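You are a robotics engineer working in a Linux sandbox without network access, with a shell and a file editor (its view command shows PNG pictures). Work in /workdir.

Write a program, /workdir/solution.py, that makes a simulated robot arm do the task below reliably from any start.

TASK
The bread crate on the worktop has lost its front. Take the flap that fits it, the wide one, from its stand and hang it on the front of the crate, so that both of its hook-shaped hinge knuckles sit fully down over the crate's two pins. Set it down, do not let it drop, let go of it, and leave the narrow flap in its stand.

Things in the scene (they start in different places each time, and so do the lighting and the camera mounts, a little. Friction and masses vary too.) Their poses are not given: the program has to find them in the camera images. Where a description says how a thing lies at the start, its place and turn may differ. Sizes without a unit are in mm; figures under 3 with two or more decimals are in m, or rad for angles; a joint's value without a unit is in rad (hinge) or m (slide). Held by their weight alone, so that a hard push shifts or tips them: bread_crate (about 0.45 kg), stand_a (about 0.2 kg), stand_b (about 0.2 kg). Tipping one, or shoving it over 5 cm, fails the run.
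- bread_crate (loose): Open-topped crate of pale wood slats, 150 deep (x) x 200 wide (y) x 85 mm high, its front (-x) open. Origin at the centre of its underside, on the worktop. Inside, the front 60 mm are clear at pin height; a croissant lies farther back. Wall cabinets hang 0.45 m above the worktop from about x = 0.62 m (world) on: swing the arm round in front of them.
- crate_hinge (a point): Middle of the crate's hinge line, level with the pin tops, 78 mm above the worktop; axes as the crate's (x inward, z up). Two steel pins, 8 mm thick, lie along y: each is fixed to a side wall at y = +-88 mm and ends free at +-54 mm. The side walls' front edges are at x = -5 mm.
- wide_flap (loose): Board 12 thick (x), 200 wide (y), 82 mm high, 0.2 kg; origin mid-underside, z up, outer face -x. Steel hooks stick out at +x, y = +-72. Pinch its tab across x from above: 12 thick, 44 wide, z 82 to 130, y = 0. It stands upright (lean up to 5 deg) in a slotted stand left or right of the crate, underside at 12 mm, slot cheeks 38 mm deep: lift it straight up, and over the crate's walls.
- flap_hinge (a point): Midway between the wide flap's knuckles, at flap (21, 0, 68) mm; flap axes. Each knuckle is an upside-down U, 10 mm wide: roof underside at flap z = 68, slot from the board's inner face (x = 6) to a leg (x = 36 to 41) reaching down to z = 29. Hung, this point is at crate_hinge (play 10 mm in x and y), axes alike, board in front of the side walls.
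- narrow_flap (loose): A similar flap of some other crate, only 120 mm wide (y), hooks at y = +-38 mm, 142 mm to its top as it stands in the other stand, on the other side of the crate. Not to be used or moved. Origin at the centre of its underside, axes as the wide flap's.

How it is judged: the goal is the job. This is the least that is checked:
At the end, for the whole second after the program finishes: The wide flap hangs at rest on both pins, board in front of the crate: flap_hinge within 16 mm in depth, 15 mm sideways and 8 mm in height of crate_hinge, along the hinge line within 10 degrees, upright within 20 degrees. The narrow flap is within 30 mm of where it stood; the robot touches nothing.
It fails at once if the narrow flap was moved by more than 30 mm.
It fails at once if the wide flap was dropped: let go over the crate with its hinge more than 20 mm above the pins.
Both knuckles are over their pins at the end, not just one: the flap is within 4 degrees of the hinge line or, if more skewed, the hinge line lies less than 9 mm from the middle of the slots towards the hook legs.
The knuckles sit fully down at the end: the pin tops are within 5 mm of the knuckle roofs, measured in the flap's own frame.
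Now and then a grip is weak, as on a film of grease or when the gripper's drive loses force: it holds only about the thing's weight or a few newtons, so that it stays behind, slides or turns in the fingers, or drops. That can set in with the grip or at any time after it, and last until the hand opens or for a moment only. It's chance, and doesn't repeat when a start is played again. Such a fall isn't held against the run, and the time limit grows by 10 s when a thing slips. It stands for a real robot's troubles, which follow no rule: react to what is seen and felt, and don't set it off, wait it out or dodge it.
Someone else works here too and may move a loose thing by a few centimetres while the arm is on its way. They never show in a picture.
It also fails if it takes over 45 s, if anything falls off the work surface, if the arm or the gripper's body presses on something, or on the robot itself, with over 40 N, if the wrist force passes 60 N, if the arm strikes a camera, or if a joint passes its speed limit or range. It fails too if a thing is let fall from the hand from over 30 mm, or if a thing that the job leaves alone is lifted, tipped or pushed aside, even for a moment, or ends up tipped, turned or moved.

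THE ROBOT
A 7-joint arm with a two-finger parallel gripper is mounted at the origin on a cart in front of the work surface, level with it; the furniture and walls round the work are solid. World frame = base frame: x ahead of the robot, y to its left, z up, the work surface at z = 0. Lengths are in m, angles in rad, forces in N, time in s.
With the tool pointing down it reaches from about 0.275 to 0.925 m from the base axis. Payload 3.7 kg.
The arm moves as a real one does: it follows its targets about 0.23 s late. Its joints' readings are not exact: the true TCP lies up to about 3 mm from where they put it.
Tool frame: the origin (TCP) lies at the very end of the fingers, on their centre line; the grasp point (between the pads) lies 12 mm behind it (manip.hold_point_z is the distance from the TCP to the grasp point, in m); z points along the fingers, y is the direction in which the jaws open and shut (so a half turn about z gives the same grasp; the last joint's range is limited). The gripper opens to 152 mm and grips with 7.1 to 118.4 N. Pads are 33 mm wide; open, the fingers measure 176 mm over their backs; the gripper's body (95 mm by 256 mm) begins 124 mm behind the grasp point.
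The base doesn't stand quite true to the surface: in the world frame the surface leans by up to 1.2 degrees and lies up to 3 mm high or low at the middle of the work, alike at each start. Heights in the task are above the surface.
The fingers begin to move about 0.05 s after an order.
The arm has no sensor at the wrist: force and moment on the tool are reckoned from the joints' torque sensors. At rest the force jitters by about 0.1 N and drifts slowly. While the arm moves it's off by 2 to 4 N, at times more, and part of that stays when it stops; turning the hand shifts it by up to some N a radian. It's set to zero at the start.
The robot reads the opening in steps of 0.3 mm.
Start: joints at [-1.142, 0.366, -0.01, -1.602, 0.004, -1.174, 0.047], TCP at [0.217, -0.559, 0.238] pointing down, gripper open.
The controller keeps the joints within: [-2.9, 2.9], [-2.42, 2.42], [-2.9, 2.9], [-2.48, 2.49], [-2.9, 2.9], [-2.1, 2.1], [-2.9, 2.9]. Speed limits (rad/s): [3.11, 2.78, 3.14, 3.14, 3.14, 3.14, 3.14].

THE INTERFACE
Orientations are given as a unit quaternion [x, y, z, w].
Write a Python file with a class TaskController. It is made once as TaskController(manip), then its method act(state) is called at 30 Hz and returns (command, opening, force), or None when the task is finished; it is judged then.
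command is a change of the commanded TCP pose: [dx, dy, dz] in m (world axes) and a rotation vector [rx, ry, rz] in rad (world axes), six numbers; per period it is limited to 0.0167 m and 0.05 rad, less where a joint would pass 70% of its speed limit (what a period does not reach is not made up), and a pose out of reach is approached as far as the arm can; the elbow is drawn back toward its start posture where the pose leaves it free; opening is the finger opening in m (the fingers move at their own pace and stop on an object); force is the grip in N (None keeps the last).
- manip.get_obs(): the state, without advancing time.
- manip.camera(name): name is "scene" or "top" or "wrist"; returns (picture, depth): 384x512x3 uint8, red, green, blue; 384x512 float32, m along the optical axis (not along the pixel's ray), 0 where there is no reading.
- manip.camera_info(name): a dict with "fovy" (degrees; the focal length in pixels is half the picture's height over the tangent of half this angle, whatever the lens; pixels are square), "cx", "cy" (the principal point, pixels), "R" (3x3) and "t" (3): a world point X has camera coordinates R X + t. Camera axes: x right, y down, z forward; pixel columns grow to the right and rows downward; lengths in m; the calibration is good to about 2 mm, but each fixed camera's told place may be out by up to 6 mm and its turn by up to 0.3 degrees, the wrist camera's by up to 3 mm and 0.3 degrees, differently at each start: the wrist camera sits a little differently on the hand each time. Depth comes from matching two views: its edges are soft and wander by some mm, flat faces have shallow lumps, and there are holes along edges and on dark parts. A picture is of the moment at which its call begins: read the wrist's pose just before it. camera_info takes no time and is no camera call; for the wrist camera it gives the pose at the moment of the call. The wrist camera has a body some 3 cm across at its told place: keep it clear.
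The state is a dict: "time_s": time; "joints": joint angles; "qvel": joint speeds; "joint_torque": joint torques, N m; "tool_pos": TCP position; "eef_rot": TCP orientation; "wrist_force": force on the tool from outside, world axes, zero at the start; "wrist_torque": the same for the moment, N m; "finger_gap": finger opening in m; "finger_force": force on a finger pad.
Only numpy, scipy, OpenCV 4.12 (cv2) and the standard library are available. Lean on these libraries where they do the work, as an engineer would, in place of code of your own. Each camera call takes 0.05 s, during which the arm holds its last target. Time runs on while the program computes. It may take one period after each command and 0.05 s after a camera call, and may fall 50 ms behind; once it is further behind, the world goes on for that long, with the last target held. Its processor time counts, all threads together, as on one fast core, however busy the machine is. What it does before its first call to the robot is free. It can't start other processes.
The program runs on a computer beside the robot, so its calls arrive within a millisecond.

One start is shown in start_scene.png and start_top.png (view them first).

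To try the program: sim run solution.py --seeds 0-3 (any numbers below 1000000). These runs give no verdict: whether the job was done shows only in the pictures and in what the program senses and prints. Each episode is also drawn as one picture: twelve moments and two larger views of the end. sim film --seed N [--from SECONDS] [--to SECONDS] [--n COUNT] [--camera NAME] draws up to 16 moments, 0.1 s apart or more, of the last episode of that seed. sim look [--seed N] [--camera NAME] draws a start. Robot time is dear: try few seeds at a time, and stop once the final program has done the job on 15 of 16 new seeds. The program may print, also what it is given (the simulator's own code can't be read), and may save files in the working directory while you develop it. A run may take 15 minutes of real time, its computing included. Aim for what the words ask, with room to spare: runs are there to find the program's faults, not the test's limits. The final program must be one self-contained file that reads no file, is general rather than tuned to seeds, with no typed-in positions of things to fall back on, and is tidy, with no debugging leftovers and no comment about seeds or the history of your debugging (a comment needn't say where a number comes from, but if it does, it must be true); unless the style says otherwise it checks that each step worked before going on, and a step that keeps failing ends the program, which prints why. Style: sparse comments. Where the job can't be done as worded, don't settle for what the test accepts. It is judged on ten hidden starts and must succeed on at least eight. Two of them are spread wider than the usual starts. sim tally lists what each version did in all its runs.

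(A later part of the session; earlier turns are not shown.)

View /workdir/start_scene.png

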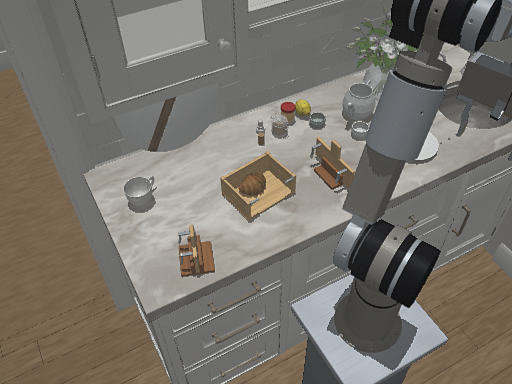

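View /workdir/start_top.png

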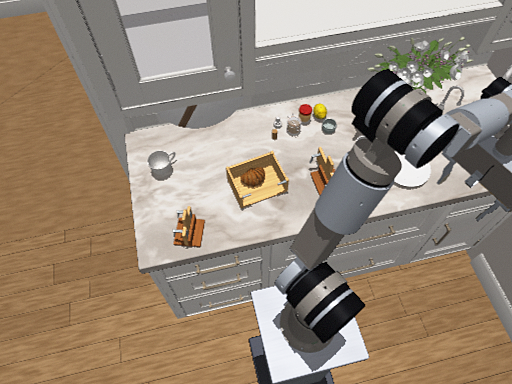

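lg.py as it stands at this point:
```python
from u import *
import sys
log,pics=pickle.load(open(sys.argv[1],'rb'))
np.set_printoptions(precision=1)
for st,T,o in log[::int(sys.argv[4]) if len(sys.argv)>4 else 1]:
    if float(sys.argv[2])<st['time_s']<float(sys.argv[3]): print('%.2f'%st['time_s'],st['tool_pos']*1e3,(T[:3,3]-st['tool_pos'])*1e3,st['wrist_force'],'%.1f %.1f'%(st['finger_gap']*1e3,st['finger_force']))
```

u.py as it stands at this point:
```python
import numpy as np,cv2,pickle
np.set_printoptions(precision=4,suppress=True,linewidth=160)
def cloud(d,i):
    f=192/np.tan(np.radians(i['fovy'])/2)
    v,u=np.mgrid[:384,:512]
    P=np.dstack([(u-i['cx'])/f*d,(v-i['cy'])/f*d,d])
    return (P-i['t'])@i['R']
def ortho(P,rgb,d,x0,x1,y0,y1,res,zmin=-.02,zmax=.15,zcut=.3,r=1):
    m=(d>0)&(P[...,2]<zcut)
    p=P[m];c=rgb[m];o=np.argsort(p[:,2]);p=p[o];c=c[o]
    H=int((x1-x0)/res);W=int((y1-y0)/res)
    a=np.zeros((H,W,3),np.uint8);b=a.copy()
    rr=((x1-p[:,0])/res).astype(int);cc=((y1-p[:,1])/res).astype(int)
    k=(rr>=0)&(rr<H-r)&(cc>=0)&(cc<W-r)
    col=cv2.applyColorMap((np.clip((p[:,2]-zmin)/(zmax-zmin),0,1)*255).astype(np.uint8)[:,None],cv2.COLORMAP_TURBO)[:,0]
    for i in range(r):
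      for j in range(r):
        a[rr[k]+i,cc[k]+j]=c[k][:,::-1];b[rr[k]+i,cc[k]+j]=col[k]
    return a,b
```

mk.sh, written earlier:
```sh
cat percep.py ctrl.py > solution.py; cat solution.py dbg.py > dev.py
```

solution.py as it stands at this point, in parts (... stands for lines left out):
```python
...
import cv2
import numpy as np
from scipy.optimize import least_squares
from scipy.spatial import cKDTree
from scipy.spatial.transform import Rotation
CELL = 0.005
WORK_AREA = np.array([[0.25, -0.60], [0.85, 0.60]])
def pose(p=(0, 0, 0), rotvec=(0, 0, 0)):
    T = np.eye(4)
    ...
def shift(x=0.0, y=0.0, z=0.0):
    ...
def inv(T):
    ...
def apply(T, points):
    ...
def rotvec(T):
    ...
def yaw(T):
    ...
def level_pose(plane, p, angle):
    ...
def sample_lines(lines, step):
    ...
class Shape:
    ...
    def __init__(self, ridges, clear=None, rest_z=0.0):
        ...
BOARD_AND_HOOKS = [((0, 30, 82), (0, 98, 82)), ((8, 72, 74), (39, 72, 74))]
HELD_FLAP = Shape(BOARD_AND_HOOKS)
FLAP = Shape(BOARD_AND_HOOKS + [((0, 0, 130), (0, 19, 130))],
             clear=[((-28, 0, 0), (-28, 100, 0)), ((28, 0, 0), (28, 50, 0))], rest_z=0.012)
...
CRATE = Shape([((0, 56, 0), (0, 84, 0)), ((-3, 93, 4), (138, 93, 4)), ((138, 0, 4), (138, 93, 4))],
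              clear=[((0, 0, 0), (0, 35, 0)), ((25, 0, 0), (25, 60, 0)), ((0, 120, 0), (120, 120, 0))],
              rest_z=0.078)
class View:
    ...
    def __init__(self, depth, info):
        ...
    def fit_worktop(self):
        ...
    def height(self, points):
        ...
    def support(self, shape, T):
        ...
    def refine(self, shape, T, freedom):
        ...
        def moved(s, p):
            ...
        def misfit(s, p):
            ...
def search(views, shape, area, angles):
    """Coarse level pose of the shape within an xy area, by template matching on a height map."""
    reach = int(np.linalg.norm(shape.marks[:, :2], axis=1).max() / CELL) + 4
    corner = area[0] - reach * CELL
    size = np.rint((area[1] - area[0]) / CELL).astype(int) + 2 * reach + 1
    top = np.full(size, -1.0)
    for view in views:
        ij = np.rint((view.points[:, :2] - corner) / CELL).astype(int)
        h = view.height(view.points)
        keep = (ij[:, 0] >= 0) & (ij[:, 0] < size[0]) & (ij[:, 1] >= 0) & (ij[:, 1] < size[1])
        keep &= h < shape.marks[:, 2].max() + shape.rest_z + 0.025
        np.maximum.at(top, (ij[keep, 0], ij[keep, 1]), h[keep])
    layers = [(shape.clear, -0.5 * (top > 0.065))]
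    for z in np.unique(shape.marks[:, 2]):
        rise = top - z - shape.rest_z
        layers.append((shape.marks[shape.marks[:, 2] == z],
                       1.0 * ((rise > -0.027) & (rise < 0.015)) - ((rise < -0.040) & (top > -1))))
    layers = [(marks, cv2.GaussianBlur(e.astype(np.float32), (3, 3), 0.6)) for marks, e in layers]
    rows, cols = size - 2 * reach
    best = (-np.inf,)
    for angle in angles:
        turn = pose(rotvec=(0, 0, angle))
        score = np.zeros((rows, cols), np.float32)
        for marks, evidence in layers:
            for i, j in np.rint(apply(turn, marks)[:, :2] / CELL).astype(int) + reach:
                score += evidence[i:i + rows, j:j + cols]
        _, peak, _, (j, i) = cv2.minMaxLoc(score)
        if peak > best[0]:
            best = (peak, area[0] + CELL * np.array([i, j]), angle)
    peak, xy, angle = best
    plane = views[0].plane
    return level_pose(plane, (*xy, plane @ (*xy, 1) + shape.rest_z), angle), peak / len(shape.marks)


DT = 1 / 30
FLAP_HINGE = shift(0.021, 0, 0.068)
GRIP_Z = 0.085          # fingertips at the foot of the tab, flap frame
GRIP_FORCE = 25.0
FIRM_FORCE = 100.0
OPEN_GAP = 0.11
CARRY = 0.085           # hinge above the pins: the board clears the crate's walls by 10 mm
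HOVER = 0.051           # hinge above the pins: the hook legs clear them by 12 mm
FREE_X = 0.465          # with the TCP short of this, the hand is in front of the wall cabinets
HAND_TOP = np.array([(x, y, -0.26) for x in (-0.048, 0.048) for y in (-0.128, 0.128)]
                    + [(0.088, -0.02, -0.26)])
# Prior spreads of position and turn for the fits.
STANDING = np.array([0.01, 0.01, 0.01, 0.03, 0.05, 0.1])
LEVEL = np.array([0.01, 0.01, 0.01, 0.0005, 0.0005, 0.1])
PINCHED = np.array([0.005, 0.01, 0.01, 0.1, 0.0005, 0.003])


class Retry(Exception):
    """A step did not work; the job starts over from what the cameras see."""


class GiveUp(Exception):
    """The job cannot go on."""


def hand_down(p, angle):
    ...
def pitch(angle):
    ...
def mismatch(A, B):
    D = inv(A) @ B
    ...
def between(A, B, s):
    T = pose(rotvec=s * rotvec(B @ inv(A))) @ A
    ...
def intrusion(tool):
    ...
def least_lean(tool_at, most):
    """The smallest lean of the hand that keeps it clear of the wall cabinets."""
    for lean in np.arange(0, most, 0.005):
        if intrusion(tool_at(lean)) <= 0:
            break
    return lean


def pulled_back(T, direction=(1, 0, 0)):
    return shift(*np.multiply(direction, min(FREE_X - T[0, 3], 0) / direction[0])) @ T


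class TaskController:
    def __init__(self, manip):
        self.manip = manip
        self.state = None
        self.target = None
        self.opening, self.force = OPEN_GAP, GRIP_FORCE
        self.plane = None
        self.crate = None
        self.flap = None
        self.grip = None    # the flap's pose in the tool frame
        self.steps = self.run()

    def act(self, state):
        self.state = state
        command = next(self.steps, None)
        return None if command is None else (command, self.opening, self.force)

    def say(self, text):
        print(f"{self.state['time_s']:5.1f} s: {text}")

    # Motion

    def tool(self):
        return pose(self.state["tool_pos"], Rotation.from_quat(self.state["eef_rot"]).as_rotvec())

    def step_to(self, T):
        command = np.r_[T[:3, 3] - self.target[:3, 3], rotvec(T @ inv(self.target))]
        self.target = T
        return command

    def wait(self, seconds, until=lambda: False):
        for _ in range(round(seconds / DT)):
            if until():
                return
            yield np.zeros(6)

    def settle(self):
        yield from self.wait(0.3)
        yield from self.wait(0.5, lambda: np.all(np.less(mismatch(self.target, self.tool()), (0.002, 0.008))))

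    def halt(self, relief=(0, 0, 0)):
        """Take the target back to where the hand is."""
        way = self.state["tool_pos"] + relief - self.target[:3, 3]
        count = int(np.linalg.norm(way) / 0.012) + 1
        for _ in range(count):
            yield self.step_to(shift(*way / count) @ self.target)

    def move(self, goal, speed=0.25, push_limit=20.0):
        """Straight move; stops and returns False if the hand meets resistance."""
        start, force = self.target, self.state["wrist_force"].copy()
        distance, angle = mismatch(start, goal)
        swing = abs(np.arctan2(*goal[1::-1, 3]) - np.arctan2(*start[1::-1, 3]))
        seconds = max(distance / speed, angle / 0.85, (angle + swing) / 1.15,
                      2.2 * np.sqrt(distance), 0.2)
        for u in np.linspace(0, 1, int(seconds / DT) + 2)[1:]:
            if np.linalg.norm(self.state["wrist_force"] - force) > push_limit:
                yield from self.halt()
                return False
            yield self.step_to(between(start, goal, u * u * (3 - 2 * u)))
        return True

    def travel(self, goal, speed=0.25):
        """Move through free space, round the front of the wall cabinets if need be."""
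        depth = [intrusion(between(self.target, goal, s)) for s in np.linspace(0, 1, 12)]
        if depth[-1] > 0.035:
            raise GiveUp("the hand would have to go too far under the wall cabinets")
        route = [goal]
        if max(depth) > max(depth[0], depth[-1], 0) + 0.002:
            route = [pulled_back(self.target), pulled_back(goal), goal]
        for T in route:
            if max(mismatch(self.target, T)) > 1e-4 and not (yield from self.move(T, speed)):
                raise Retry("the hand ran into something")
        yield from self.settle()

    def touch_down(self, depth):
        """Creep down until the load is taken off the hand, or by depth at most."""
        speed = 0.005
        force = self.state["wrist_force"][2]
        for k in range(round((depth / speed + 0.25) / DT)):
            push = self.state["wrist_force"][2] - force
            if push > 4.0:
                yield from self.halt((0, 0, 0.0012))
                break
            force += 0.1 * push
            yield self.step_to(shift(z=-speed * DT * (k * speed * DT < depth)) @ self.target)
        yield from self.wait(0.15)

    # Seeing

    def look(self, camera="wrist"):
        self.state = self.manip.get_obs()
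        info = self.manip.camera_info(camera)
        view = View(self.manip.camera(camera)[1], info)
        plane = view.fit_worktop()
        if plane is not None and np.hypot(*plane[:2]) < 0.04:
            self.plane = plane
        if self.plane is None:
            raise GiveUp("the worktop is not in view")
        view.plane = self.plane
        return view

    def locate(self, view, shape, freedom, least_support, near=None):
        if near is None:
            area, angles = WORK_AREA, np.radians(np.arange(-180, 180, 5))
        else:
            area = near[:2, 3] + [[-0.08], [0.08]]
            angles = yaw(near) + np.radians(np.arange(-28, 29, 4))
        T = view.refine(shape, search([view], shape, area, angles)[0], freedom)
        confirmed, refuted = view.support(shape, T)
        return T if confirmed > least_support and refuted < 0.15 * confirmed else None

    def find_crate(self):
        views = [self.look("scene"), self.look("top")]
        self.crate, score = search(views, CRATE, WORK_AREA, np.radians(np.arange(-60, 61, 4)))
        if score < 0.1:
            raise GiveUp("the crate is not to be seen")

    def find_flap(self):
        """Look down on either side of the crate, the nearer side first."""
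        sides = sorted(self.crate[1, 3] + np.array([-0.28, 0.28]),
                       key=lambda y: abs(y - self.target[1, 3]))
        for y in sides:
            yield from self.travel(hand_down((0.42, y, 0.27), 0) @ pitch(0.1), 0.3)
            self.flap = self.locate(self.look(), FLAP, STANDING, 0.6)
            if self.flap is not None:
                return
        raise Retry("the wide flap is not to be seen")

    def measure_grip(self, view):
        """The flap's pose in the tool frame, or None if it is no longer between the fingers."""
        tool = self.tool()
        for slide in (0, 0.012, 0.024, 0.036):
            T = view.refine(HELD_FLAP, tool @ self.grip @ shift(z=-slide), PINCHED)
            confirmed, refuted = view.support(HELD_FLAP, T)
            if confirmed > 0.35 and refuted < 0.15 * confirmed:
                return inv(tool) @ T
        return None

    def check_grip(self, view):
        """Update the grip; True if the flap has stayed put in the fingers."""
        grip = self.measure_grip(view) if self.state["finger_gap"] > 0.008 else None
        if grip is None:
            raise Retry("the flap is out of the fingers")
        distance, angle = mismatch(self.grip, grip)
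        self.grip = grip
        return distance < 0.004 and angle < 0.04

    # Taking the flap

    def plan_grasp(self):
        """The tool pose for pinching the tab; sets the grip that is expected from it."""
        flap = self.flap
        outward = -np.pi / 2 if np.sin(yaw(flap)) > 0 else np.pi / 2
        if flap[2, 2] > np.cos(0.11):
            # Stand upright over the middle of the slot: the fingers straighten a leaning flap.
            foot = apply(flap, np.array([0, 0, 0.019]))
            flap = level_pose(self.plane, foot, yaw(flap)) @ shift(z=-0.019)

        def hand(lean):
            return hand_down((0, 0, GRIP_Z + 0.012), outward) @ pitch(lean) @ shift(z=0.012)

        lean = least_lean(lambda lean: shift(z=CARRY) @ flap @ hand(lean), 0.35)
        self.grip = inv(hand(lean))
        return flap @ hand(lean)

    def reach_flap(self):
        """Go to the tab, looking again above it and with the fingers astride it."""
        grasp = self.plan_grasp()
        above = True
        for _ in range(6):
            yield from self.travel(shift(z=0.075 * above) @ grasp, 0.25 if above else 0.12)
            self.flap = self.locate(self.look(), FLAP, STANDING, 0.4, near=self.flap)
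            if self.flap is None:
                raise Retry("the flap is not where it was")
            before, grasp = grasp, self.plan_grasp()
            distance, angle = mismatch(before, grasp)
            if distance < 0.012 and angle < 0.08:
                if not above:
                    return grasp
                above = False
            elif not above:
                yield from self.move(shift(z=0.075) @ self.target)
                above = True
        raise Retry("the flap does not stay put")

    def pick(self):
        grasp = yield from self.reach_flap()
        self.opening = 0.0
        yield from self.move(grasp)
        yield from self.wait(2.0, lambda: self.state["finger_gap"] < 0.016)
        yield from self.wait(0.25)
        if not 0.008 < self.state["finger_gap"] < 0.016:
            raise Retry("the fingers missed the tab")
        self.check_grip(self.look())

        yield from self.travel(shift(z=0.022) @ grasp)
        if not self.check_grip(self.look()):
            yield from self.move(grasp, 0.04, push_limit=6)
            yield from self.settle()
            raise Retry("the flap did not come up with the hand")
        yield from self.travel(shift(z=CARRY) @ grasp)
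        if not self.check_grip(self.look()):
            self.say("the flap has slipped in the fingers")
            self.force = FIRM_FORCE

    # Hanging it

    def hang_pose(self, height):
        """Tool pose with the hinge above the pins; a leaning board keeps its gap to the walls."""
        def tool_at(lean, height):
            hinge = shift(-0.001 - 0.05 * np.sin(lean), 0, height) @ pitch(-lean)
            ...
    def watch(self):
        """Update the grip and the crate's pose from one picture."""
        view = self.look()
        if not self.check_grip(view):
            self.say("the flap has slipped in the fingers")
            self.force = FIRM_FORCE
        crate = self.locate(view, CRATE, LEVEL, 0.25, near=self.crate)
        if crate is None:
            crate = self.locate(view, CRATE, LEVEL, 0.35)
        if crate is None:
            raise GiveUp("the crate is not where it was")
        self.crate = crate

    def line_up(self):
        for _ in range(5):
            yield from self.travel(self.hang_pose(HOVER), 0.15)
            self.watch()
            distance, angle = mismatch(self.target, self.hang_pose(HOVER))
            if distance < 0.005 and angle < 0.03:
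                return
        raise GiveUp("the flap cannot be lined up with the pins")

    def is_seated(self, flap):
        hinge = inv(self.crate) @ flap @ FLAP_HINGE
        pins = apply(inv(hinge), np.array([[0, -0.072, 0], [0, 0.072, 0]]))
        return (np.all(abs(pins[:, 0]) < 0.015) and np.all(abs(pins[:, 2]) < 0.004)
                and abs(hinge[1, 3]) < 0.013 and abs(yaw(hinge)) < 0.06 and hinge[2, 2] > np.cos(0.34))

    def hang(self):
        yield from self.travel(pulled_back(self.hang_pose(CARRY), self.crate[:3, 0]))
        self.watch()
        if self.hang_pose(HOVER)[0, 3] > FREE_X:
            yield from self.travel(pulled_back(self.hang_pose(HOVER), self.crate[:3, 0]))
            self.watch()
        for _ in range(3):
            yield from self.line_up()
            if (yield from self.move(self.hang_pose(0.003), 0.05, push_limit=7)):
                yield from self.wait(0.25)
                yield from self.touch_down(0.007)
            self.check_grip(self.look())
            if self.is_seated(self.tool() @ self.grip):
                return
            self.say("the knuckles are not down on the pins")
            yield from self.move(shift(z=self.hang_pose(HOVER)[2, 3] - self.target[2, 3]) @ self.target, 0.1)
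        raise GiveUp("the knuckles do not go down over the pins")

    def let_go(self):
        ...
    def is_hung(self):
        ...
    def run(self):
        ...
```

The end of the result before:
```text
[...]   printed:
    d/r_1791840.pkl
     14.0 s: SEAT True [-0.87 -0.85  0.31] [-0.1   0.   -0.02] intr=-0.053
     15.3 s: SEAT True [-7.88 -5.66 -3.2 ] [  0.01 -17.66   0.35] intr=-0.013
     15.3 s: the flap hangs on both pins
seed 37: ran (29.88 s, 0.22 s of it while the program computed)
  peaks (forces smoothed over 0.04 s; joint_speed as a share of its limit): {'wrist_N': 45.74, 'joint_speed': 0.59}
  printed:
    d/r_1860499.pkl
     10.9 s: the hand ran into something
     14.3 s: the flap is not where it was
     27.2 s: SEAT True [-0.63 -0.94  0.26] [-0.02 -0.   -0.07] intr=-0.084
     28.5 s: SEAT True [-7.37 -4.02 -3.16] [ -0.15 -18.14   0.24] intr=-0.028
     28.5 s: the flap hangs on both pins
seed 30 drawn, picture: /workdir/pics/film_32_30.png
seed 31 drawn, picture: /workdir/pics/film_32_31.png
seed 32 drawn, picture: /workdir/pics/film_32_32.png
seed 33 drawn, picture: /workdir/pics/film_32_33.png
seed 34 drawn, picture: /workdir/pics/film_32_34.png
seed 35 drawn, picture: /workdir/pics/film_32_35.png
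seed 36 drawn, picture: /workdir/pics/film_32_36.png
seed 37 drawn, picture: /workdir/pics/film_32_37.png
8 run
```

```bash
cd /workdir; sed -n '/^seed 37: /,$p' o.txt; python3 lg.py d/r_1860499.pkl 9.2 12.6; grep -E "^seed|flap \[|crate \[" o.txt | cut -c1-60 | head -80; sim film --seed 37 --from 9.5 --to 14 --n 16 --camera wrist
```

View /workdir/pics/film_32_37.png

```text
seed 37: ran (29.88 s, 0.22 s of it while the program computed)
  peaks (forces smoothed over 0.04 s; joint_speed as a share of its limit): {'wrist_N': 45.74, 'joint_speed': 0.59}
  printed:
    d/r_1860499.pkl
      2.1 s: flap [ 423.94 -429.32    6.3 ] h=10.7 ypr=[78.28  0.83 -0.41] sup=[0.65 0.  ]
      4.1 s: flap [ 424.86 -428.7     6.01] h=11.1 ypr=[77.87 -0.37 -0.33] sup=[0.88 0.  ]
      5.3 s: flap [ 424.59 -427.24    6.12] h=11.4 ypr=[77.25 -0.65 -0.27] sup=[0.57 0.  ]
      6.2 s: grip [ 1.52  1.01 -0.47] [ 0.07  0.   -0.06] sup=[0.5 0. ] gap=12.0 ff=25.0
      6.9 s: grip [ 1.5   1.3  -0.29] [ 0.21 -0.   -0.11] sup=[0.5 0. ] gap=12.0 ff=25.0
      7.8 s: grip [ 1.73  1.18 -0.37] [ 0.14  0.   -0.17] sup=[0.5 0. ] gap=12.0 ff=25.0
     10.4 s: grip [ 1.76  1.33 -0.18] [ 0.29  0.   -0.2 ] sup=[0.5 0. ] gap=12.0 ff=25.0
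     10.4 s: crate [462.36  69.06  76.22] h=77.0 ypr=[ 4.56 -0.14  0.01] sup=[0.61 0.  ]
     10.9 s: the hand ran into something
     14.3 s: flap none
     14.3 s: the flap is not where it was
     16.4 s: flap [456.42  68.35   0.98] h=2.3 ypr=[  3.4  -17.38   0.46] sup=[0.68 0.  ]
     19.2 s: flap [453.85  69.23   1.68] h=2.4 ypr=[  3.31 -17.38   0.31] sup=[0.84 0.01]
     20.4 s: flap [453.42  71.06   1.49] h=2.3 ypr=[  3.24 -17.19   0.09] sup=[0.57 0.  ]
     21.3 s: grip [1.42 0.17 0.77] [ 0.5   0.   -0.07] sup=[0.5 0. ] gap=12.0 ff=24.9
     22.0 s: grip [1.47 0.1  0.62] [ 0.37  0.   -0.12] sup=[0.5 0. ] gap=12.0 ff=24.9
     22.9 s: grip [1.45 0.14 0.6 ] [ 0.43  0.   -0.15] sup=[0.5 0. ] gap=12.0 ff=24.9
     23.9 s: grip [1.61 0.1  0.71] [ 0.39  0.   -0.17] sup=[0.5 0. ] gap=12.0 ff=24.9
     23.9 s: crate [464.71  70.53  76.03] h=76.8 ypr=[ 3.28 -0.14 -0.01] sup=[0.62 0.  ]
     24.8 s: grip [1.56 0.01 0.51] [ 0.3   0.   -0.25] sup=[0.5 0. ] gap=12.0 ff=24.9
     24.8 s: crate [465.24  70.87  76.06] h=76.8 ypr=[ 3.58 -0.14  0.04] sup=[0.6 0. ]
     27.2 s: grip [ 1.69 -0.21  0.6 ] [ 0.36  0.   -0.3 ] sup=[0.5 0. ] gap=12.0 ff=25.0
     27.2 s: SEAT True [-0.63 -0.94  0.26] [-0.02 -0.   -0.07] intr=-0.084
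     28.5 s: crate [465.1   71.42  76.28] h=77.1 ypr=[ 3.03 -0.12  0.01] sup=[0.63 0.  ]
     28.5 s: flap [459.34  66.87   1.95] h=2.8 ypr=[  3.3  -18.27  -0.19] sup=[0.87 0.  ]
     28.5 s: SEAT True [-7.37 -4.02 -3.16] [ -0.15 -18.14   0.24] intr=-0.028
     28.5 s: the flap hangs on both pins
seed 30 drawn, picture: /workdir/pics/film_32_30.png
seed 31 drawn, picture: /workdir/pics/film_32_31.png
seed 32 drawn, picture: /workdir/pics/film_32_32.png
seed 33 drawn, picture: /workdir/pics/film_32_33.png
seed 34 drawn, picture: /workdir/pics/film_32_34.png
seed 35 drawn, picture: /workdir/pics/film_32_35.png
seed 36 drawn, picture: /workdir/pics/film_32_36.png
seed 37 drawn, picture: /workdir/pics/film_32_37.png
8 run
9.21 [ 444.4 -131.1  180.3] [ 0.6 91.3 -4.5] [-1.1  1.7 -3. ] 12.0 24.9
9.24 [ 444.7 -119.6  180.3] [ 0.8 90.  -4.5] [-0.3  0.3 -1.3] 12.0 25.0
9.28 [ 445.1 -108.5  180.4] [ 1.  88.8 -4.6] [ 1.1  0.3 -2.2] 12.0 25.0
9.31 [445.6 -97.4 180.4] [ 1.  87.2 -4.6] [ 1.7 -0.  -4.1] 12.0 25.0
9.34 [446.1 -86.2 180.4] [ 0.9 85.1 -4.6] [-0.6 -0.4 -2.6] 12.0 25.0
9.38 [446.8 -75.1 180.4] [ 0.8 82.6 -4.6] [ 0.2 -0.2 -3. ] 12.0 25.0
9.41 [447.4 -64.2 180.4] [ 0.5 79.8 -4.6] [-0.7 -0.4 -2.9] 12.0 25.0
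9.44 [448.  -53.5 180.3] [ 0.4 76.8 -4.5] [-0.9  0.3 -3.5] 12.0 25.0
9.47 [448.5 -43.1 180.3] [ 0.2 73.5 -4.5] [ 1.   0.3 -3. ] 12.0 25.0
9.51 [449.  -33.  180.3] [ 0.1 70.1 -4.5] [ 1.   1.9 -2. ] 12.0 25.0
9.54 [449.5 -23.4 180.3] [-0.1 66.5 -4.5] [ 2.6  0.7 -0.9] 12.0 25.0
9.57 [449.9 -14.1 180.2] [-0.2 62.6 -4.5] [ 0.6  1.4 -2.5] 12.0 25.0
9.61 [450.4  -5.3 180.2] [-0.4 58.5 -4.4] [ 2.3  0.8 -3.3] 12.0 25.0
9.64 [450.7   3.2 180.2] [-0.5 54.2 -4.4] [ 0.6  1.2 -3.1] 12.0 25.0
9.68 [450.7  11.  180.1] [-0.3 49.8 -4.3] [ 0.4  1.3 -4.1] 12.0 25.0
9.71 [450.8  18.4 180.1] [-0.2 45.1 -4.4] [ 1.   3.3 -2.2] 12.0 25.0
9.74 [450.6  25.3 180.1] [ 0.  40.2 -4.3] [-1.1  2.9 -1.9] 12.0 25.0
9.78 [450.4  31.6 180. ] [ 0.3 35.1 -4.3] [ 1.   2.4 -2.5] 12.0 25.0
9.81 [450.1  37.3 180. ] [ 0.6 29.8 -4.3] [ 1.1  3.  -0.5] 12.0 25.0
9.84 [449.8  42.4 180. ] [ 0.9 24.7 -4.3] [ 0.6  0.5 -0.9] 12.0 25.0
9.88 [449.4  46.9 180. ] [ 1.3 20.3 -4.3] [ 0.1  2.5 -2.4] 12.0 25.0
9.91 [449.1  50.6 180. ] [ 1.7 16.5 -4.2] [ 0.9  1.  -3.6] 12.0 25.0
9.94 [448.7  53.8 180. ] [ 2.  13.4 -4.2] [ 3.2  1.3 -2.6] 12.0 25.0
9.97 [448.5  56.2 180. ] [ 2.3 10.9 -4.2] [ 1.2  2.4 -2.7] 12.0 25.0
10.01 [448.2  58.1 180. ] [ 2.5  9.  -4.2] [ 1.8  1.  -1.6] 12.0 25.0
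10.04 [448.   59.6 180. ] [ 2.7  7.5 -4.2] [ 1.3  1.6 -2.1] 12.0 25.0
10.07 [447.9  60.8 180. ] [ 2.8  6.3 -4.2] [ 0.3  1.2 -1.8] 12.0 25.0
10.11 [448.2  61.7 180. ] [ 2.6  5.4 -4.2] [ 1.7  1.8 -0.9] 12.0 25.0
10.14 [448.6  62.6 179.9] [ 2.2  4.5 -4.1] [ 1.5  0.7 -1.3] 12.0 25.0
10.18 [448.8  63.3 179.6] [ 1.9  3.8 -3.8] [ 0.9  0.4 -1.6] 12.0 25.0
10.21 [449.   63.9 179.2] [ 1.7  3.2 -3.5] [ 2.3  0.6 -1.4] 12.0 25.0
10.24 [449.1  64.4 178.7] [ 1.6  2.8 -3. ] [ 2.9  1.2 -1.1] 12.0 25.0
10.28 [449.2  64.8 178.3] [ 1.5  2.3 -2.5] [ 2.5  1.7 -0.6] 12.0 25.0
10.31 [449.5  65.3 177.9] [ 1.2  1.8 -2.1] [ 2.8  1.5 -2.4] 12.0 25.0
10.34 [449.8  65.7 177.5] [ 0.9  1.4 -1.7] [ 2.2  0.8 -2.9] 12.0 25.0
10.38 [450.   66.1 177.2] [ 0.5  1.  -2. ] [ 1.2  0.3 -2.9] 12.0 25.0
10.46 [450.3  67.1 176.7] [-0.4 -0.  -3. ] [ 1.2  0.2 -3.1] 12.0 25.0
10.49 [450.5  67.4 176.6] [-1.4 -0.5 -5.1] [ 1.2 -0.3 -3.2] 12.0 25.0
10.53 [450.6  67.7 176.5] [-2.6 -0.8 -7.8] [ 1.7  0.  -2.2] 12.0 25.0
10.56 [450.6  68.1 176.3] [ -3.9  -1.2 -10.9] [ 1.9  0.  -2.6] 12.0 25.0
10.59 [451.   68.4 176.2] [ -5.6  -1.7 -14.3] [ 0.9  0.6 -2.8] 12.0 25.0
10.62 [451.7  68.6 175.9] [ -7.7  -2.  -17.7] [ 0.5  0.8 -2.7] 12.0 25.0
10.66 [452.7  68.7 175.6] [-10.1  -2.2 -20.9] [ 1.3  2.  -2.2] 12.0 25.0
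10.69 [454.   68.8 175.1] [-12.7  -2.4 -23.6] [4.  2.3 0.2] 12.0 25.0
10.72 [454.8  68.8 173.8] [-14.6  -2.5 -25.2] [3.2 1.4 0.2] 12.0 25.0
10.76 [454.3  68.5 171.6] [-15.   -2.2 -25.3] [ 2.6 -0.7 -1.7] 12.0 25.0
10.79 [452.9  68.2 168.8] [-14.1  -1.9 -23.9] [ 1.6 -1.2 -1.4] 12.0 24.9
10.82 [452.   67.9 166.6] [ -8.8  -1.1 -14.5] [-1.3 -0.3 47.2] 12.0 25.0
10.86 [452.1  67.8 164.6] [-4.4 -0.5 -5.2] [ 0.2  1.3 46.1] 12.0 25.0
10.89 [451.8  67.8 162.5] [0.2 0.1 4.2] [-0.9  1.2 44. ] 12.0 25.0
10.93 [451.4  67.7 160.7] [0.6 0.2 5.9] [-0.5  2.6 43.3] 12.0 25.0
10.96 [451.2  67.7 159.9] [0.9 0.2 6.7] [-0.5  1.4 44.8] 12.0 25.0
10.99 [450.3  67.6 159.1] [1.7 0.3 7.5] [ 0.2  2.3 -3. ] 12.9 0.2
11.03 [449.8  67.5 158.8] [2.2 0.4 7.8] [7.4 0.9 3.9] 17.0 0.0
11.06 [448.9  67.4 158.6] [3.1 0.5 8. ] [ 2.1  1.5 -2.8] 22.9 0.0
11.09 [448.1  67.2 159. ] [3.9 0.7 7.6] [ 0.4  1.2 -1.2] 29.3 0.0
11.12 [447.9  67.3 159.8] [4.1 0.6 6.8] [ 0.2  1.7 -0. ] 36.6 0.0
11.16 [448.5  67.3 161. ] [3.6 0.7 5.6] [1.  1.6 1. ] 44.0 0.0
11.19 [449.3  67.3 162.2] [2.8 0.6 4.4] [0.3 1.6 1.5] 51.3 0.0
11.22 [450.   67.3 163.2] [2.1 0.6 3.4] [-0.4  2.1  1.3] 58.6 0.0
11.26 [450.7  67.2 164. ] [1.4 0.7 2.6] [0.5 2.4 0.5] 66.2 0.0
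11.29 [451.1  67.2 164.7] [1.  0.7 1.9] [0.9 2.8 0.5] 73.8 0.0
11.32 [451.3  67.1 165.2] [0.7 0.8 1.4] [ 1.6  2.8 -0.7] 81.2 0.0
11.36 [451.5  67.  165.6] [0.5 0.9 1. ] [ 1.7  2.2 -0.2] 88.8 0.0
11.39 [451.7  67.  165.9] [0.3 0.9 0.7] [1.9 1.8 0.1] 96.4 0.0
11.43 [451.8  67.  166.2] [0.2 0.9 0.4] [ 1.4  0.9 -0. ] 103.1 0.0
11.46 [451.9  66.9 166.4] [0.1 1.  0.2] [1.4 0.5 0. ] 106.7 0.0
11.49 [451.9  66.8 166.6] [ 0.1  1.1 -0. ] [1.1 0.8 0. ] 108.4 0.0
11.53 [452.   66.8 166.8] [-0.   1.1 -0.2] [1.2 0.8 0.2] 109.3 0.0
11.56 [452.1  66.7 166.9] [-0.1  1.2 -0.3] [1.5 0.1 0.5] 109.6 0.0
11.59 [452.2  66.7 167.1] [-0.2  1.2 -0.5] [1.7 0.8 0.3] 109.9 0.0
11.62 [452.2  66.7 167.2] [-0.2  1.2 -0.6] [1.3 0.9 0.2] 109.9 0.0
11.66 [452.3  66.7 167.3] [-0.3  1.3 -0.7] [ 1.3  0.9 -0.2] 109.9 0.0
11.69 [452.4  66.6 167.4] [-0.3  1.3 -0.8] [ 1.4  0.8 -0.6] 109.9 0.0
11.72 [452.4  66.6 167.5] [-0.4  1.3 -0.8] [ 0.9  1.2 -0.4] 109.9 0.0
11.76 [452.4  66.5 167.5] [-0.4  1.4 -0.9] [ 0.8  1.5 -0.9] 109.9 0.0
11.79 [452.4  66.5 167.6] [-0.4  1.4 -1. ] [ 0.7  1.4 -1.1] 109.9 0.0
11.82 [452.5  66.4 167.7] [-0.5  1.1 -1. ] [ 1.3  1.2 -1.2] 109.9 0.0
11.86 [452.5  66.4 167.7] [-0.6 -0.1 -1.1] [ 1.   1.4 -1.2] 109.9 0.0
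11.89 [452.5  66.4 167.8] [-0.7 -2.1 -1.2] [ 1.5  0.6 -1.2] 109.9 0.0
11.93 [452.4  66.7 167.8] [-0.8 -5.1 -1.2] [ 1.2  2.7 -1.1] 109.9 0.0
11.96 [452.4  66.8 167.8] [-0.9 -8.6 -1.2] [ 1.   2.7 -1.2] 109.9 0.0
11.99 [452.4  66.7 167.8] [ -1.1 -12.7  -1.2] [ 1.   2.2 -1.1] 109.9 0.0
12.03 [452.3  66.5 167.8] [ -1.4 -17.2  -1.2] [ 1.3  2.7 -1.3] 109.9 0.0
12.06 [452.3  66.2 167.8] [ -1.6 -22.4  -1.2] [ 2.5  2.8 -1.8] 109.9 0.0
12.09 [452.2  65.9 167.8] [ -1.9 -28.1  -1.2] [ 2.3  3.6 -0.7] 109.9 0.0
12.12 [452.3  64.9 167.8] [ -2.3 -33.7  -1.2] [ 1.   3.8 -1.7] 109.9 0.0
12.16 [452.4  63.1 167.8] [ -2.8 -39.1  -1.3] [ 0.5  2.9 -1.6] 109.9 0.0
12.19 [452.6  60.5 167.8] [ -3.5 -44.1  -1.3] [-0.6  4.5 -2.2] 109.9 0.0
12.22 [452.9  57.2 167.9] [ -4.3 -49.   -1.4] [ 1.4  4.9 -0. ] 109.9 0.0
12.26 [453.2  53.2 167.9] [ -5.  -53.6  -1.4] [ 1.3  1.9 -0.4] 109.9 0.0
12.29 [453.6  48.5 167.9] [ -5.9 -58.   -1.4] [-1.8  1.9 -0.7] 109.9 0.0
12.32 [453.9  43.2 168. ] [ -6.8 -62.2  -1.5] [-1.6  0.9  0.3] 109.9 0.0
12.36 [454.2  37.2 168.1] [ -7.6 -66.1  -1.5] [ 0.9  2.  -2. ] 109.9 0.0
12.39 [454.5  30.7 168.1] [ -8.5 -69.8  -1.6] [1.1 2.2 0. ] 109.9 0.0
12.43 [454.4  23.6 168. ] [ -9.  -73.2  -1.6] [0.2 3.1 0.2] 109.9 0.0
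12.46 [454.   15.8 167.8] [ -9.2 -76.4  -1.3] [ 1.4  2.2 -2.4] 109.9 0.0
12.49 [453.5   7.7 167.6] [ -9.2 -79.3  -1.2] [-0.7  2.2 -1.8] 109.9 0.0
12.53 [453.   -0.9 167.5] [ -9.4 -82.1  -1.1] [ 0.3  1.3 -1.3] 109.9 0.0
12.56 [452.6  -9.9 167.6] [ -9.7 -84.7  -1.2] [ 1.2  1.9 -1.7] 109.9 0.0
12.59 [452.  -19.4 167.7] [ -9.8 -87.   -1.2] [ 2.   1.8 -1.3] 109.9 0.0
seed 30: ran (17.93 s, 0.22 s of it while the program comput
      4.4 s: flap [481.51 353.81  14.2 ] h=10.7 ypr=[63.52 -
      6.1 s: flap [480.9  355.47  13.71] h=11.1 ypr=[63.31 -
      7.2 s: flap [481.02 354.84  13.25] h=11.0 ypr=[64.18 -
     11.8 s: crate [473.   -52.01  76.6 ] h=76.7 ypr=[ 1.78 
     12.7 s: crate [473.29 -51.44  76.35] h=76.6 ypr=[ 1.9  
     16.5 s: crate [473.48 -51.05  76.49] h=76.8 ypr=[ 1.14 
     16.5 s: flap [467.02 -54.86   2.03] h=2.4 ypr=[  1.39 -
seed 31: ran (17.0 s, 0.15 s of it while the program compute
      1.9 s: flap [ 507.32 -229.08   11.2 ] h=10.8 ypr=[92.0
      3.3 s: flap [ 507.34 -225.24   11.59] h=10.9 ypr=[91.7
      4.4 s: flap [ 506.87 -223.56   11.18] h=10.7 ypr=[91.5
      9.9 s: crate [488.26 -42.18  78.46] h=76.4 ypr=[-1.12 
     10.9 s: crate [488.08 -41.18  78.61] h=76.6 ypr=[-1.23 
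     11.8 s: crate [488.02 -41.32  78.67] h=76.6 ypr=[-0.99 
     15.6 s: crate [488.18 -41.28  78.89] h=76.9 ypr=[-1.12 
     15.6 s: flap [480.7  -43.87   3.98] h=2.0 ypr=[ -1.12 -
seed 32: ran (19.02 s, 0.19 s of it while the program comput
      4.3 s: flap [415.59 341.78  13.67] h=11.0 ypr=[69.43 -
      6.0 s: flap [414.97 340.42  14.24] h=11.5 ypr=[70.04 -
      7.5 s: flap [414.9  338.99  14.24] h=11.5 ypr=[70.44  
     12.3 s: crate [543.54 -82.56  77.21] h=76.8 ypr=[-5.15 
     13.1 s: crate [543.53 -82.85  77.31] h=76.8 ypr=[-4.45 
     14.0 s: crate [543.94 -82.24  77.29] h=77.0 ypr=[-4.41 
     17.6 s: crate [544.24 -82.36  77.78] h=77.6 ypr=[-4.65 
     17.6 s: flap [535.96 -83.88   2.91] h=2.7 ypr=[ -4.83 -
seed 33: ran (16.2 s, 0.07 s of it while the program compute
      2.1 s: flap [ 512.67 -223.98   10.55] h=10.9 ypr=[83.6
      3.8 s: flap [ 512.37 -222.17   10.47] h=11.1 ypr=[83.7
      5.0 s: flap [ 512.28 -222.96   10.24] h=11.0 ypr=[84.0
     10.3 s: crate [473.22  54.05  78.01] h=76.5 ypr=[-5.99 
     11.2 s: crate [473.73  55.07  78.08] h=76.6 ypr=[-6.8  
     14.8 s: crate [473.37  54.97  78.37] h=76.8 ypr=[-6.49 
     14.8 s: flap [465.54  52.73   3.61] h=2.1 ypr=[ -6.49 -
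seed 34: ran (17.71 s, 0.19 s of it while the program comput
      4.5 s: flap [446.72 300.29  14.62] h=10.9 ypr=[82.56  
      6.1 s: flap [447.5  300.88  14.54] h=11.2 ypr=[82.07  
      7.3 s: flap [446.82 302.6   14.26] h=11.0 ypr=[82.11 -
     11.7 s: crate [421.92  41.34  78.28] h=76.9 ypr=[ 2.89 
     12.5 s: crate [422.32  41.05  78.02] h=76.7 ypr=[ 3.24 
     16.3 s: crate [422.45  40.95  78.39] h=77.1 ypr=[ 3.36 
     16.3 s: flap [415.59  38.83   4.09] h=2.8 ypr=[  2.72 -
seed 35: ran (18.01 s, 0.19 s of it while the program comput
      4.3 s: flap [472.83 183.95  11.47] h=11.0 ypr=[94.59  
      5.8 s: flap [472.77 183.83  11.5 ] h=11.2 ypr=[94.8   
      7.1 s: flap [472.34 184.67  11.06] h=10.9 ypr=[94.83 -
     11.8 s: crate [461.54 -69.26  74.98] h=76.5 ypr=[ 9.83 
     12.7 s: crate [461.13 -68.88  75.31] h=76.9 ypr=[10.23 
     16.6 s: crate [461.12 -68.94  75.47] h=77.1 ypr=[10.3  
     16.6 s: flap [455.21 -72.5    0.88] h=2.5 ypr=[ 10.36 -
seed 36: ran (16.71 s, 0.12 s of it while the program comput
      1.9 s: flap [ 523.95 -344.03    7.  ] h=11.1 ypr=[107.
      3.4 s: flap [ 523.2  -344.58    7.19] h=11.5 ypr=[107.
      4.6 s: flap [ 523.35 -344.04    7.22] h=11.4 ypr=[106.
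     10.2 s: crate [495.44 -88.11  75.09] h=76.9 ypr=[-1.86 
     11.1 s: crate [495.41 -86.87  75.  ] h=76.8 ypr=[-3.53 
     11.7 s: crate [495.8  -87.2   75.04] h=76.9 ypr=[-2.5  
     15.3 s: crate [495.99 -86.47  75.12] h=77.0 ypr=[-3.23 
     15.3 s: flap [488.82 -91.75   0.72] h=2.7 ypr=[ -2.87 -
seed 37: ran (29.88 s, 0.22 s of it while the program comput
      2.1 s: flap [ 423.94 -429.32    6.3 ] h=10.7 ypr=[78.2
      4.1 s: flap [ 424.86 -428.7     6.01] h=11.1 ypr=[77.8
      5.3 s: flap [ 424.59 -427.24    6.12] h=11.4 ypr=[77.2
     10.4 s: crate [462.36  69.06  76.22] h=77.0 ypr=[ 4.56 
     16.4 s: flap [456.42  68.35   0.98] h=2.3 ypr=[  3.4  -
     19.2 s: flap [453.85  69.23   1.68] h=2.4 ypr=[  3.31 -
     20.4 s: flap [453.42  71.06   1.49] h=2.3 ypr=[  3.24 -
     23.9 s: crate [464.71  70.53  76.03] h=76.8 ypr=[ 3.28 
     24.8 s: crate [465.24  70.87  76.06] h=76.8 ypr=[ 3.58 
     28.5 s: crate [465.1   71.42  76.28] h=77.1 ypr=[ 3.03 
     28.5 s: flap [459.34  66.87   1.95] h=2.8 ypr=[  3.3  -
seed 30 drawn, picture: /workdir/pics/film_32_30.png
seed 31 drawn, picture: /workdir/pics/film_32_31.png
seed 32 drawn, picture: /workdir/pics/film_32_32.png
seed 33 drawn, picture: /workdir/pics/film_32_33.png
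seed 34 drawn, picture: /workdir/pics/film_32_34.png
seed 35 drawn, picture: /workdir/pics/film_32_35.png
seed 36 drawn, picture: /workdir/pics/film_32_36.png
seed 37 drawn, picture: /workdir/pics/film_32_37.png
picture: /workdir/pics/part_0_37.png
```

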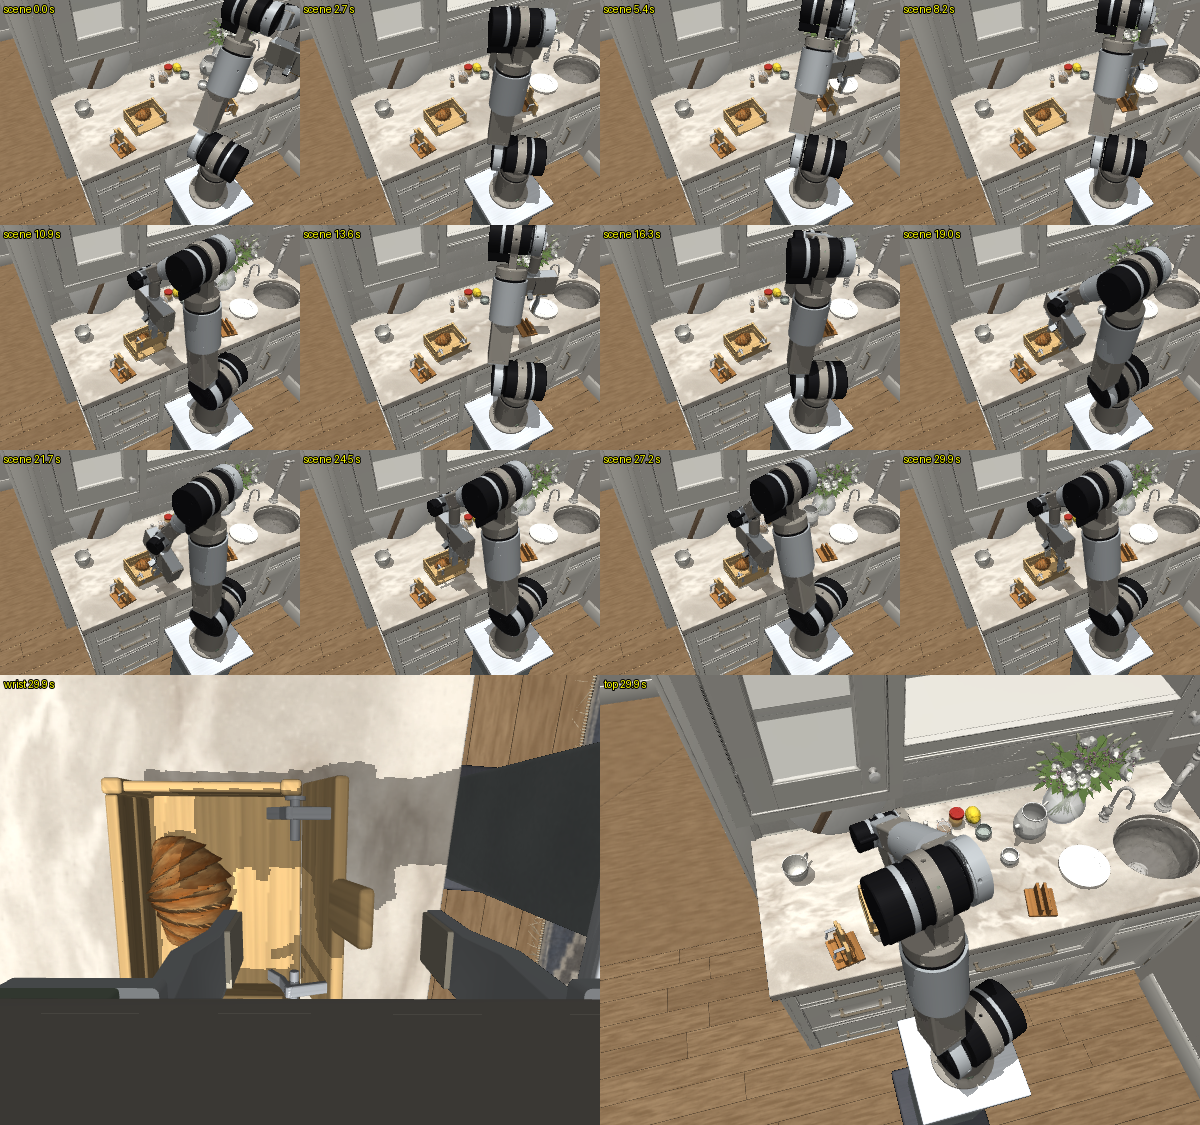

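```bash
cd /workdir; python3 -c "
from u import *
import glob
for f in sorted(glob.glob('d/r_*')):
    log,p=pickle.load(open(f,'rb'))
    a=np.array([(st['time_s'],st['finger_force'],st['finger_gap'],o,st['wrist_force'][2]) for st,T,o in log])
    m=(a[:,3]==0)&(a[:,2]<.0125);k=np.where(m)[0][3:]
    print(f,a[k,1].min().round(1),a[k,1].max().round(1),a[k,4].max().round(1),len(k))
"
python3 - <<'E'
s=open('ctrl.py').read()
def rep(a,b):
    global s
    assert a in s,a
    s=s.replace(a,b)
def sec(a,b,new):
    global s
    i=s.index(a);j=s.index(b,i) if b else len(s)
    s=s[:i]+new+s[j:]
rep("GRIP_FORCE = 25.0\n","GRIP_FORCE = 20.0       # light enough for the tab to give way if the flap is blocked\n")
rep('''    """A step did not work; the job starts over from what the cameras see."""
''','''    """The flap is not held, or is resting on something: open the hand and start over."""


class Blocked(Exception):
    """A move met resistance."""
''')
sec("def pulled_back","class TaskController",'''def pulled_back(T, direction=(1, 0, 0), least=0.0):
    return shift(*np.multiply(direction, min((FREE_X - T[0, 3]) / direction[0], -least))) @ T


''')
rep('raise Retry("the hand ran into something")','raise Blocked("the hand ran into something")')
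rep('''    def touch_down(''','''    def rise_to(self, z):
        yield from self.move(shift(z=max(z - self.target[2, 3], 0)) @ self.target, 0.1, np.inf)
        yield from self.settle()

    def touch_down(''')
sec("    def find_flap","    def measure_grip",'''    def find_flap(self):
        """Look down on each part of the work area in turn until the wide flap shows."""
        side = np.sign(self.target[1, 3])
        for x, y in ((0.40, 0.3), (0.40, -0.3), (0.46, -0.42), (0.42, 0), (0.46, 0.42)):
            yield from self.travel(hand_down((x, side * y, 0.30), 0) @ pitch(0.1), 0.3)
            self.flap = self.locate(self.look(), FLAP, STANDING, 0.5)
            if self.flap is not None:
                return
        raise GiveUp("the wide flap is not to be seen standing anywhere")

''')
rep('''                yield from self.move(shift(z=0.075) @ self.target)
''','''                yield from self.rise_to(grasp[2, 3] + 0.075)
''')
sec("        yield from self.travel(shift(z=0.022)","    # Hanging it",'''        # The first look is taken while the board is still in the slot.
        yield from self.move(shift(z=0.022) @ grasp)
        yield from self.settle()
        if not self.check_grip(self.look()):
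            yield from self.move(grasp, 0.03, push_limit=6)
            yield from self.settle()
            raise Retry("the flap did not come up with the hand")
        yield from self.move(shift(z=CARRY) @ grasp)
        yield from self.settle()
        self.keep_hold(self.look())

    def keep_hold(self, view):
        if not self.check_grip(view):
            self.say("the flap has slipped in the fingers")
            self.force = FIRM_FORCE

''')
rep('''        if not self.check_grip(view):
            self.say("the flap has slipped in the fingers")
            self.force = FIRM_FORCE
        crate =''','''        self.keep_hold(view)
        crate =''')
sec("    def line_up","    def is_seated",'''    def stand_off(self, height):
        return pulled_back(self.hang_pose(height), self.crate[:3, 0], 0.02)

    def line_up(self, aim, tolerance):
        """Move to aim() until a fresh picture agrees with it."""
        for _ in range(5):
            yield from self.travel(aim())
            self.watch()
            distance, angle = mismatch(self.target, aim())
            if distance < tolerance and angle < 6 * tolerance:
                return
        raise GiveUp("the flap cannot be lined up with the pins")

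''')
sec("    def hang(self)",None,'''    def set_down(self):
        yield from self.line_up(lambda: self.stand_off(CARRY), 0.012)
        yield from self.travel(self.stand_off(HOVER))
        self.watch()
        yield from self.line_up(lambda: self.hang_pose(HOVER), 0.005)
        if (yield from self.move(self.hang_pose(0.003), 0.05, push_limit=7)):
            yield from self.wait(0.25)
            yield from self.touch_down(0.007)
        self.watch()
        if not self.is_seated(self.tool() @ self.grip):
            raise Blocked("the knuckles are not down on the pins")

    def hang(self):
        for _ in range(3):
            try:
                return (yield from self.set_down())
            except Blocked as why:
                self.say(why)
                self.check_grip(self.look())
                yield from self.rise_to(self.hang_pose(HOVER)[2, 3])
        raise GiveUp("the knuckles do not go down over the pins")

    def let_go(self):
        self.opening, self.force = OPEN_GAP, GRIP_FORCE
        yield from self.wait(1.5, lambda: self.state["finger_gap"] > 0.07)
        yield from self.rise_to(0.155)

    def is_hung(self):
        """Look for the flap below the hand; True if it hangs on both pins."""
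        view = self.look()
        crate = self.locate(view, CRATE, LEVEL, 0.25, near=self.crate)
        self.flap = self.locate(view, FLAP, STANDING, 0.4, near=self.tool() @ self.grip)
        if crate is None:
            return False
        self.crate = crate
        return self.flap is not None and self.is_seated(self.flap)

    def run(self):
        self.target = self.tool()
        try:
            self.find_crate()
            for _ in range(4):
                try:
                    if self.flap is None:
                        yield from self.find_flap()
                    yield from self.pick()
                    yield from self.hang()
                except (Retry, Blocked) as why:
                    self.say(why)
                yield from self.let_go()
                if self.grip is not None and self.is_hung():
                    self.say("the flap hangs on both pins")
                    return
            raise GiveUp("the flap is not hung after four attempts")
        except GiveUp as why:
            self.say(f"giving up: {why}")
''')
open('ctrl.py','w').write(s)
E
sh mk.sh
cat > inj.py <<'E'
_D=TaskController
class TaskController(_D):
    t0=None
    def act(s,st):
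        r=super().act(st)
        if r is None: return r
        c,o,f=r
        if s.t0 is None and o==0 and st['finger_gap']<.013: s.t0=st['time_s'];s.n=0;s.done=False
        if s.t0 is not None and not s.done:
            if o>0: s.done=True
            elif st['time_s']-s.t0>T_ON and s.n<N_ON:
                s.n+=1; o=GAP
        return c,o,f
E
mk(){ (cat dev.py; echo "T_ON,N_ON,GAP=$1"; cat inj.py) > exp.py; sim run exp.py --seeds $2 | grep -v "crate \["; }
mk 0.3,999,0.0135 37; mk 3.0,2,0.0128 33;  mk 3.0,999,0.0135 31
```

```text
d/r_1667005.pkl 25.0 25.0 15.5 216
d/r_1672476.pkl 8.1 25.0 14.0 207
d/r_1717523.pkl 25.0 25.0 8.8 246
d/r_1736444.pkl 24.9 25.0 18.3 219
d/r_1768481.pkl 25.0 25.0 19.1 247
d/r_1773517.pkl 25.0 25.0 8.6 229
d/r_1776958.pkl 25.0 25.0 12.6 211
d/r_1791840.pkl 25.0 25.0 11.7 253
d/r_1803731.pkl 25.0 25.0 9.4 264
d/r_1808381.pkl 25.0 25.0 7.7 199
d/r_1830023.pkl 59.9 59.9 27.5 212
d/r_1838333.pkl 25.0 25.0 15.9 257
d/r_1860499.pkl 24.7 25.0 47.2 319
d/r_1902137.pkl 25.0 25.0 9.3 236
d/r_1907832.pkl 25.0 25.0 9.6 272
d/r_1908511.pkl 25.0 25.0 11.6 244
seed 37: ran (23.13 s, 0.15 s of it while the program computed)
  peaks (forces smoothed over 0.04 s; joint_speed as a share of its limit): {'wrist_N': 10.33, 'joint_speed': 0.56}
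  printed:
    d/r_1860499.pkl
      1.9 s: flap [ 424.52 -427.14    5.81] h=10.5 ypr=[77.47 -0.85 -0.51] sup=[0.88 0.01]
      3.5 s: flap [ 424.84 -428.75    6.09] h=11.2 ypr=[77.92 -0.32 -0.22] sup=[0.84 0.  ]
      4.8 s: flap [ 424.67 -428.95    5.96] h=11.2 ypr=[78.13 -0.07 -0.42] sup=[0.57 0.  ]
      5.6 s: grip [1.2  0.64 0.21] [ 0.13 -0.   -0.05] sup=[0.5 0. ] gap=12.0 ff=20.0
      6.3 s: grip [  1.52   1.34 -20.38] [ 0.15 -0.   -0.08] sup=[0.5 0. ] gap=13.5 ff=0.0
      7.5 s: the flap did not come up with the hand
      8.8 s: crate none
      8.8 s: flap [ 424.69 -428.83    6.03] h=11.2 ypr=[78.04  0.26 -0.27] sup=[0.71 0.01]
      9.4 s: flap [ 424.82 -427.97    6.14] h=11.3 ypr=[78.32 -0.42 -0.27] sup=[0.85 0.  ]
     10.6 s: flap [ 424.54 -427.81    6.  ] h=11.3 ypr=[77.96 -0.11 -0.37] sup=[0.54 0.  ]
     11.4 s: grip [ 1.28  1.36 -0.42] [ 0.23  0.   -0.03] sup=[0.5 0. ] gap=12.0 ff=20.0
     12.2 s: grip [ 1.39  1.17 -0.65] [ 0.04  0.   -0.07] sup=[0.5 0. ] gap=12.0 ff=20.0
     13.1 s: grip [ 1.81  1.23 -0.62] [ 0.05 -0.   -0.15] sup=[0.5 0. ] gap=12.0 ff=20.0
     15.8 s: grip [ 1.57  1.33 -0.56] [ 0.01 -0.   -0.17] sup=[0.5 0. ] gap=12.0 ff=20.0
     16.5 s: grip [ 1.53  1.61 -0.35] [ 0.2 -0.  -0.2] sup=[0.5 0. ] gap=12.0 ff=20.0
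     17.4 s: grip [ 1.44  0.74 -1.11] [-0.44  0.   -0.2 ] sup=[0.5 0. ] gap=12.0 ff=20.0
     18.0 s: grip [ 1.55  1.57 -0.32] [ 0.22 -0.   -0.27] sup=[0.5 0. ] gap=12.0 ff=20.0
     20.4 s: grip [ 1.49  1.29 -0.68] [-0.02  0.   -0.29] sup=[0.5 0. ] gap=12.0 ff=20.0
     20.4 s: SEAT True [-0.9  -1.19 -0.03] [-0.33 -0.02 -0.07] intr=-0.083
     21.7 s: flap [456.13  65.38   1.87] h=2.8 ypr=[  4.37 -17.87  -0.1 ] sup=[0.87 0.01]
     21.7 s: SEAT True [-7.23 -4.17 -3.04] [  0.   -17.74   0.54] intr=-0.030
     21.7 s: the flap hangs on both pins
seed 37 drawn, picture: /workdir/pics/film_33_37.png
1 run
seed 33: ran (17.24 s, 0.11 s of it while the program computed)
  peaks (forces smoothed over 0.04 s; joint_speed as a share of its limit): {'wrist_N': 10.43, 'joint_speed': 0.57}
  printed:
    d/r_1773517.pkl
      1.9 s: flap [ 513.19 -224.93   10.5 ] h=10.8 ypr=[83.84 -0.52 -0.2 ] sup=[0.97 0.01]
      3.8 s: flap [ 512.38 -221.89   10.35] h=10.9 ypr=[83.29 -0.56 -0.28] sup=[0.68 0.  ]
      5.0 s: flap [ 512.23 -222.36   10.16] h=10.9 ypr=[83.96 -0.14 -0.41] sup=[0.56 0.  ]
      5.9 s: grip [0.2  4.58 0.74] [ 3.33 -0.    0.01] sup=[0.48 0.02] gap=12.0 ff=20.0
      6.5 s: grip [0.88 4.49 0.5 ] [ 3.16 -0.   -0.01] sup=[0.48 0.  ] gap=12.0 ff=20.0
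      7.5 s: grip [0.47 4.51 0.67] [ 3.35  0.   -0.02] sup=[0.48 0.  ] gap=12.0 ff=20.0
     10.1 s: grip [  0.33  -0.18 -17.98] [ 2.13  0.   -0.11] sup=[0.5 0. ] gap=12.0 ff=20.0
     10.1 s: the flap has slipped in the fingers
     10.7 s: grip [  0.57  -0.84 -17.76] [ 2.28  0.   -0.14] sup=[0.5 0. ] gap=11.7 ff=100.0
     11.6 s: grip [  0.78  -0.65 -17.69] [ 2.42  0.   -0.15] sup=[0.5 0. ] gap=11.7 ff=100.0
     12.3 s: grip [  0.76  -0.68 -17.61] [ 2.45  0.   -0.16] sup=[0.5 0. ] gap=11.7 ff=100.0
     14.7 s: grip [  0.57  -0.39 -17.35] [ 2.65  0.   -0.18] sup=[0.5 0. ] gap=11.7 ff=100.0
     14.7 s: SEAT True [-0.63 -0.54  0.2 ] [ 0.11 -0.   -0.36] intr=-0.061
     15.8 s: flap [465.24  52.41   3.47] h=1.9 ypr=[ -6.11 -17.09  -0.14] sup=[0.72 0.01]
     15.8 s: SEAT True [-7.83 -3.15 -3.65] [ -0.34 -16.76  -0.08] intr=-0.020
     15.8 s: the flap hangs on both pins
seed 33 drawn, picture: /workdir/pics/film_34_33.png
1 run
seed 31: ran (22.88 s, 0.37 s of it while the program computed)
  peaks (forces smoothed over 0.04 s; joint_speed as a share of its limit): {'wrist_N': 8.88, 'joint_speed': 0.58}
  printed:
    d/r_1803731.pkl
      1.9 s: flap [ 505.91 -228.32   11.3 ] h=10.7 ypr=[91.38  0.35 -0.26] sup=[0.9  0.03]
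      3.8 s: flap [ 506.29 -225.14   11.53] h=10.9 ypr=[91.37  0.22 -0.28] sup=[0.71 0.  ]
      5.0 s: flap [ 506.66 -222.85   11.12] h=10.6 ypr=[90.92 -0.39 -0.42] sup=[0.57 0.  ]
      5.9 s: grip [-2.22  3.49  0.81] [ 2.75  0.   -0.04] sup=[0.5 0. ] gap=12.0 ff=20.0
      6.6 s: grip [-1.89  2.86  0.35] [ 2.36  0.   -0.1 ] sup=[0.5 0. ] gap=12.0 ff=20.0
      7.5 s: grip [-1.81  3.17  0.68] [ 2.58  0.   -0.18] sup=[0.5 0. ] gap=12.0 ff=20.0
      9.9 s: grip none
      9.9 s: the flap is out of the fingers
     10.8 s: flap none
     13.1 s: flap none
     15.6 s: flap none
     17.4 s: flap none
     19.3 s: flap none
     21.4 s: flap none
     21.4 s: giving up: the wide flap is not to be seen standing anywhere
seed 31 drawn, picture: /workdir/pics/film_35_31.png
1 run
```

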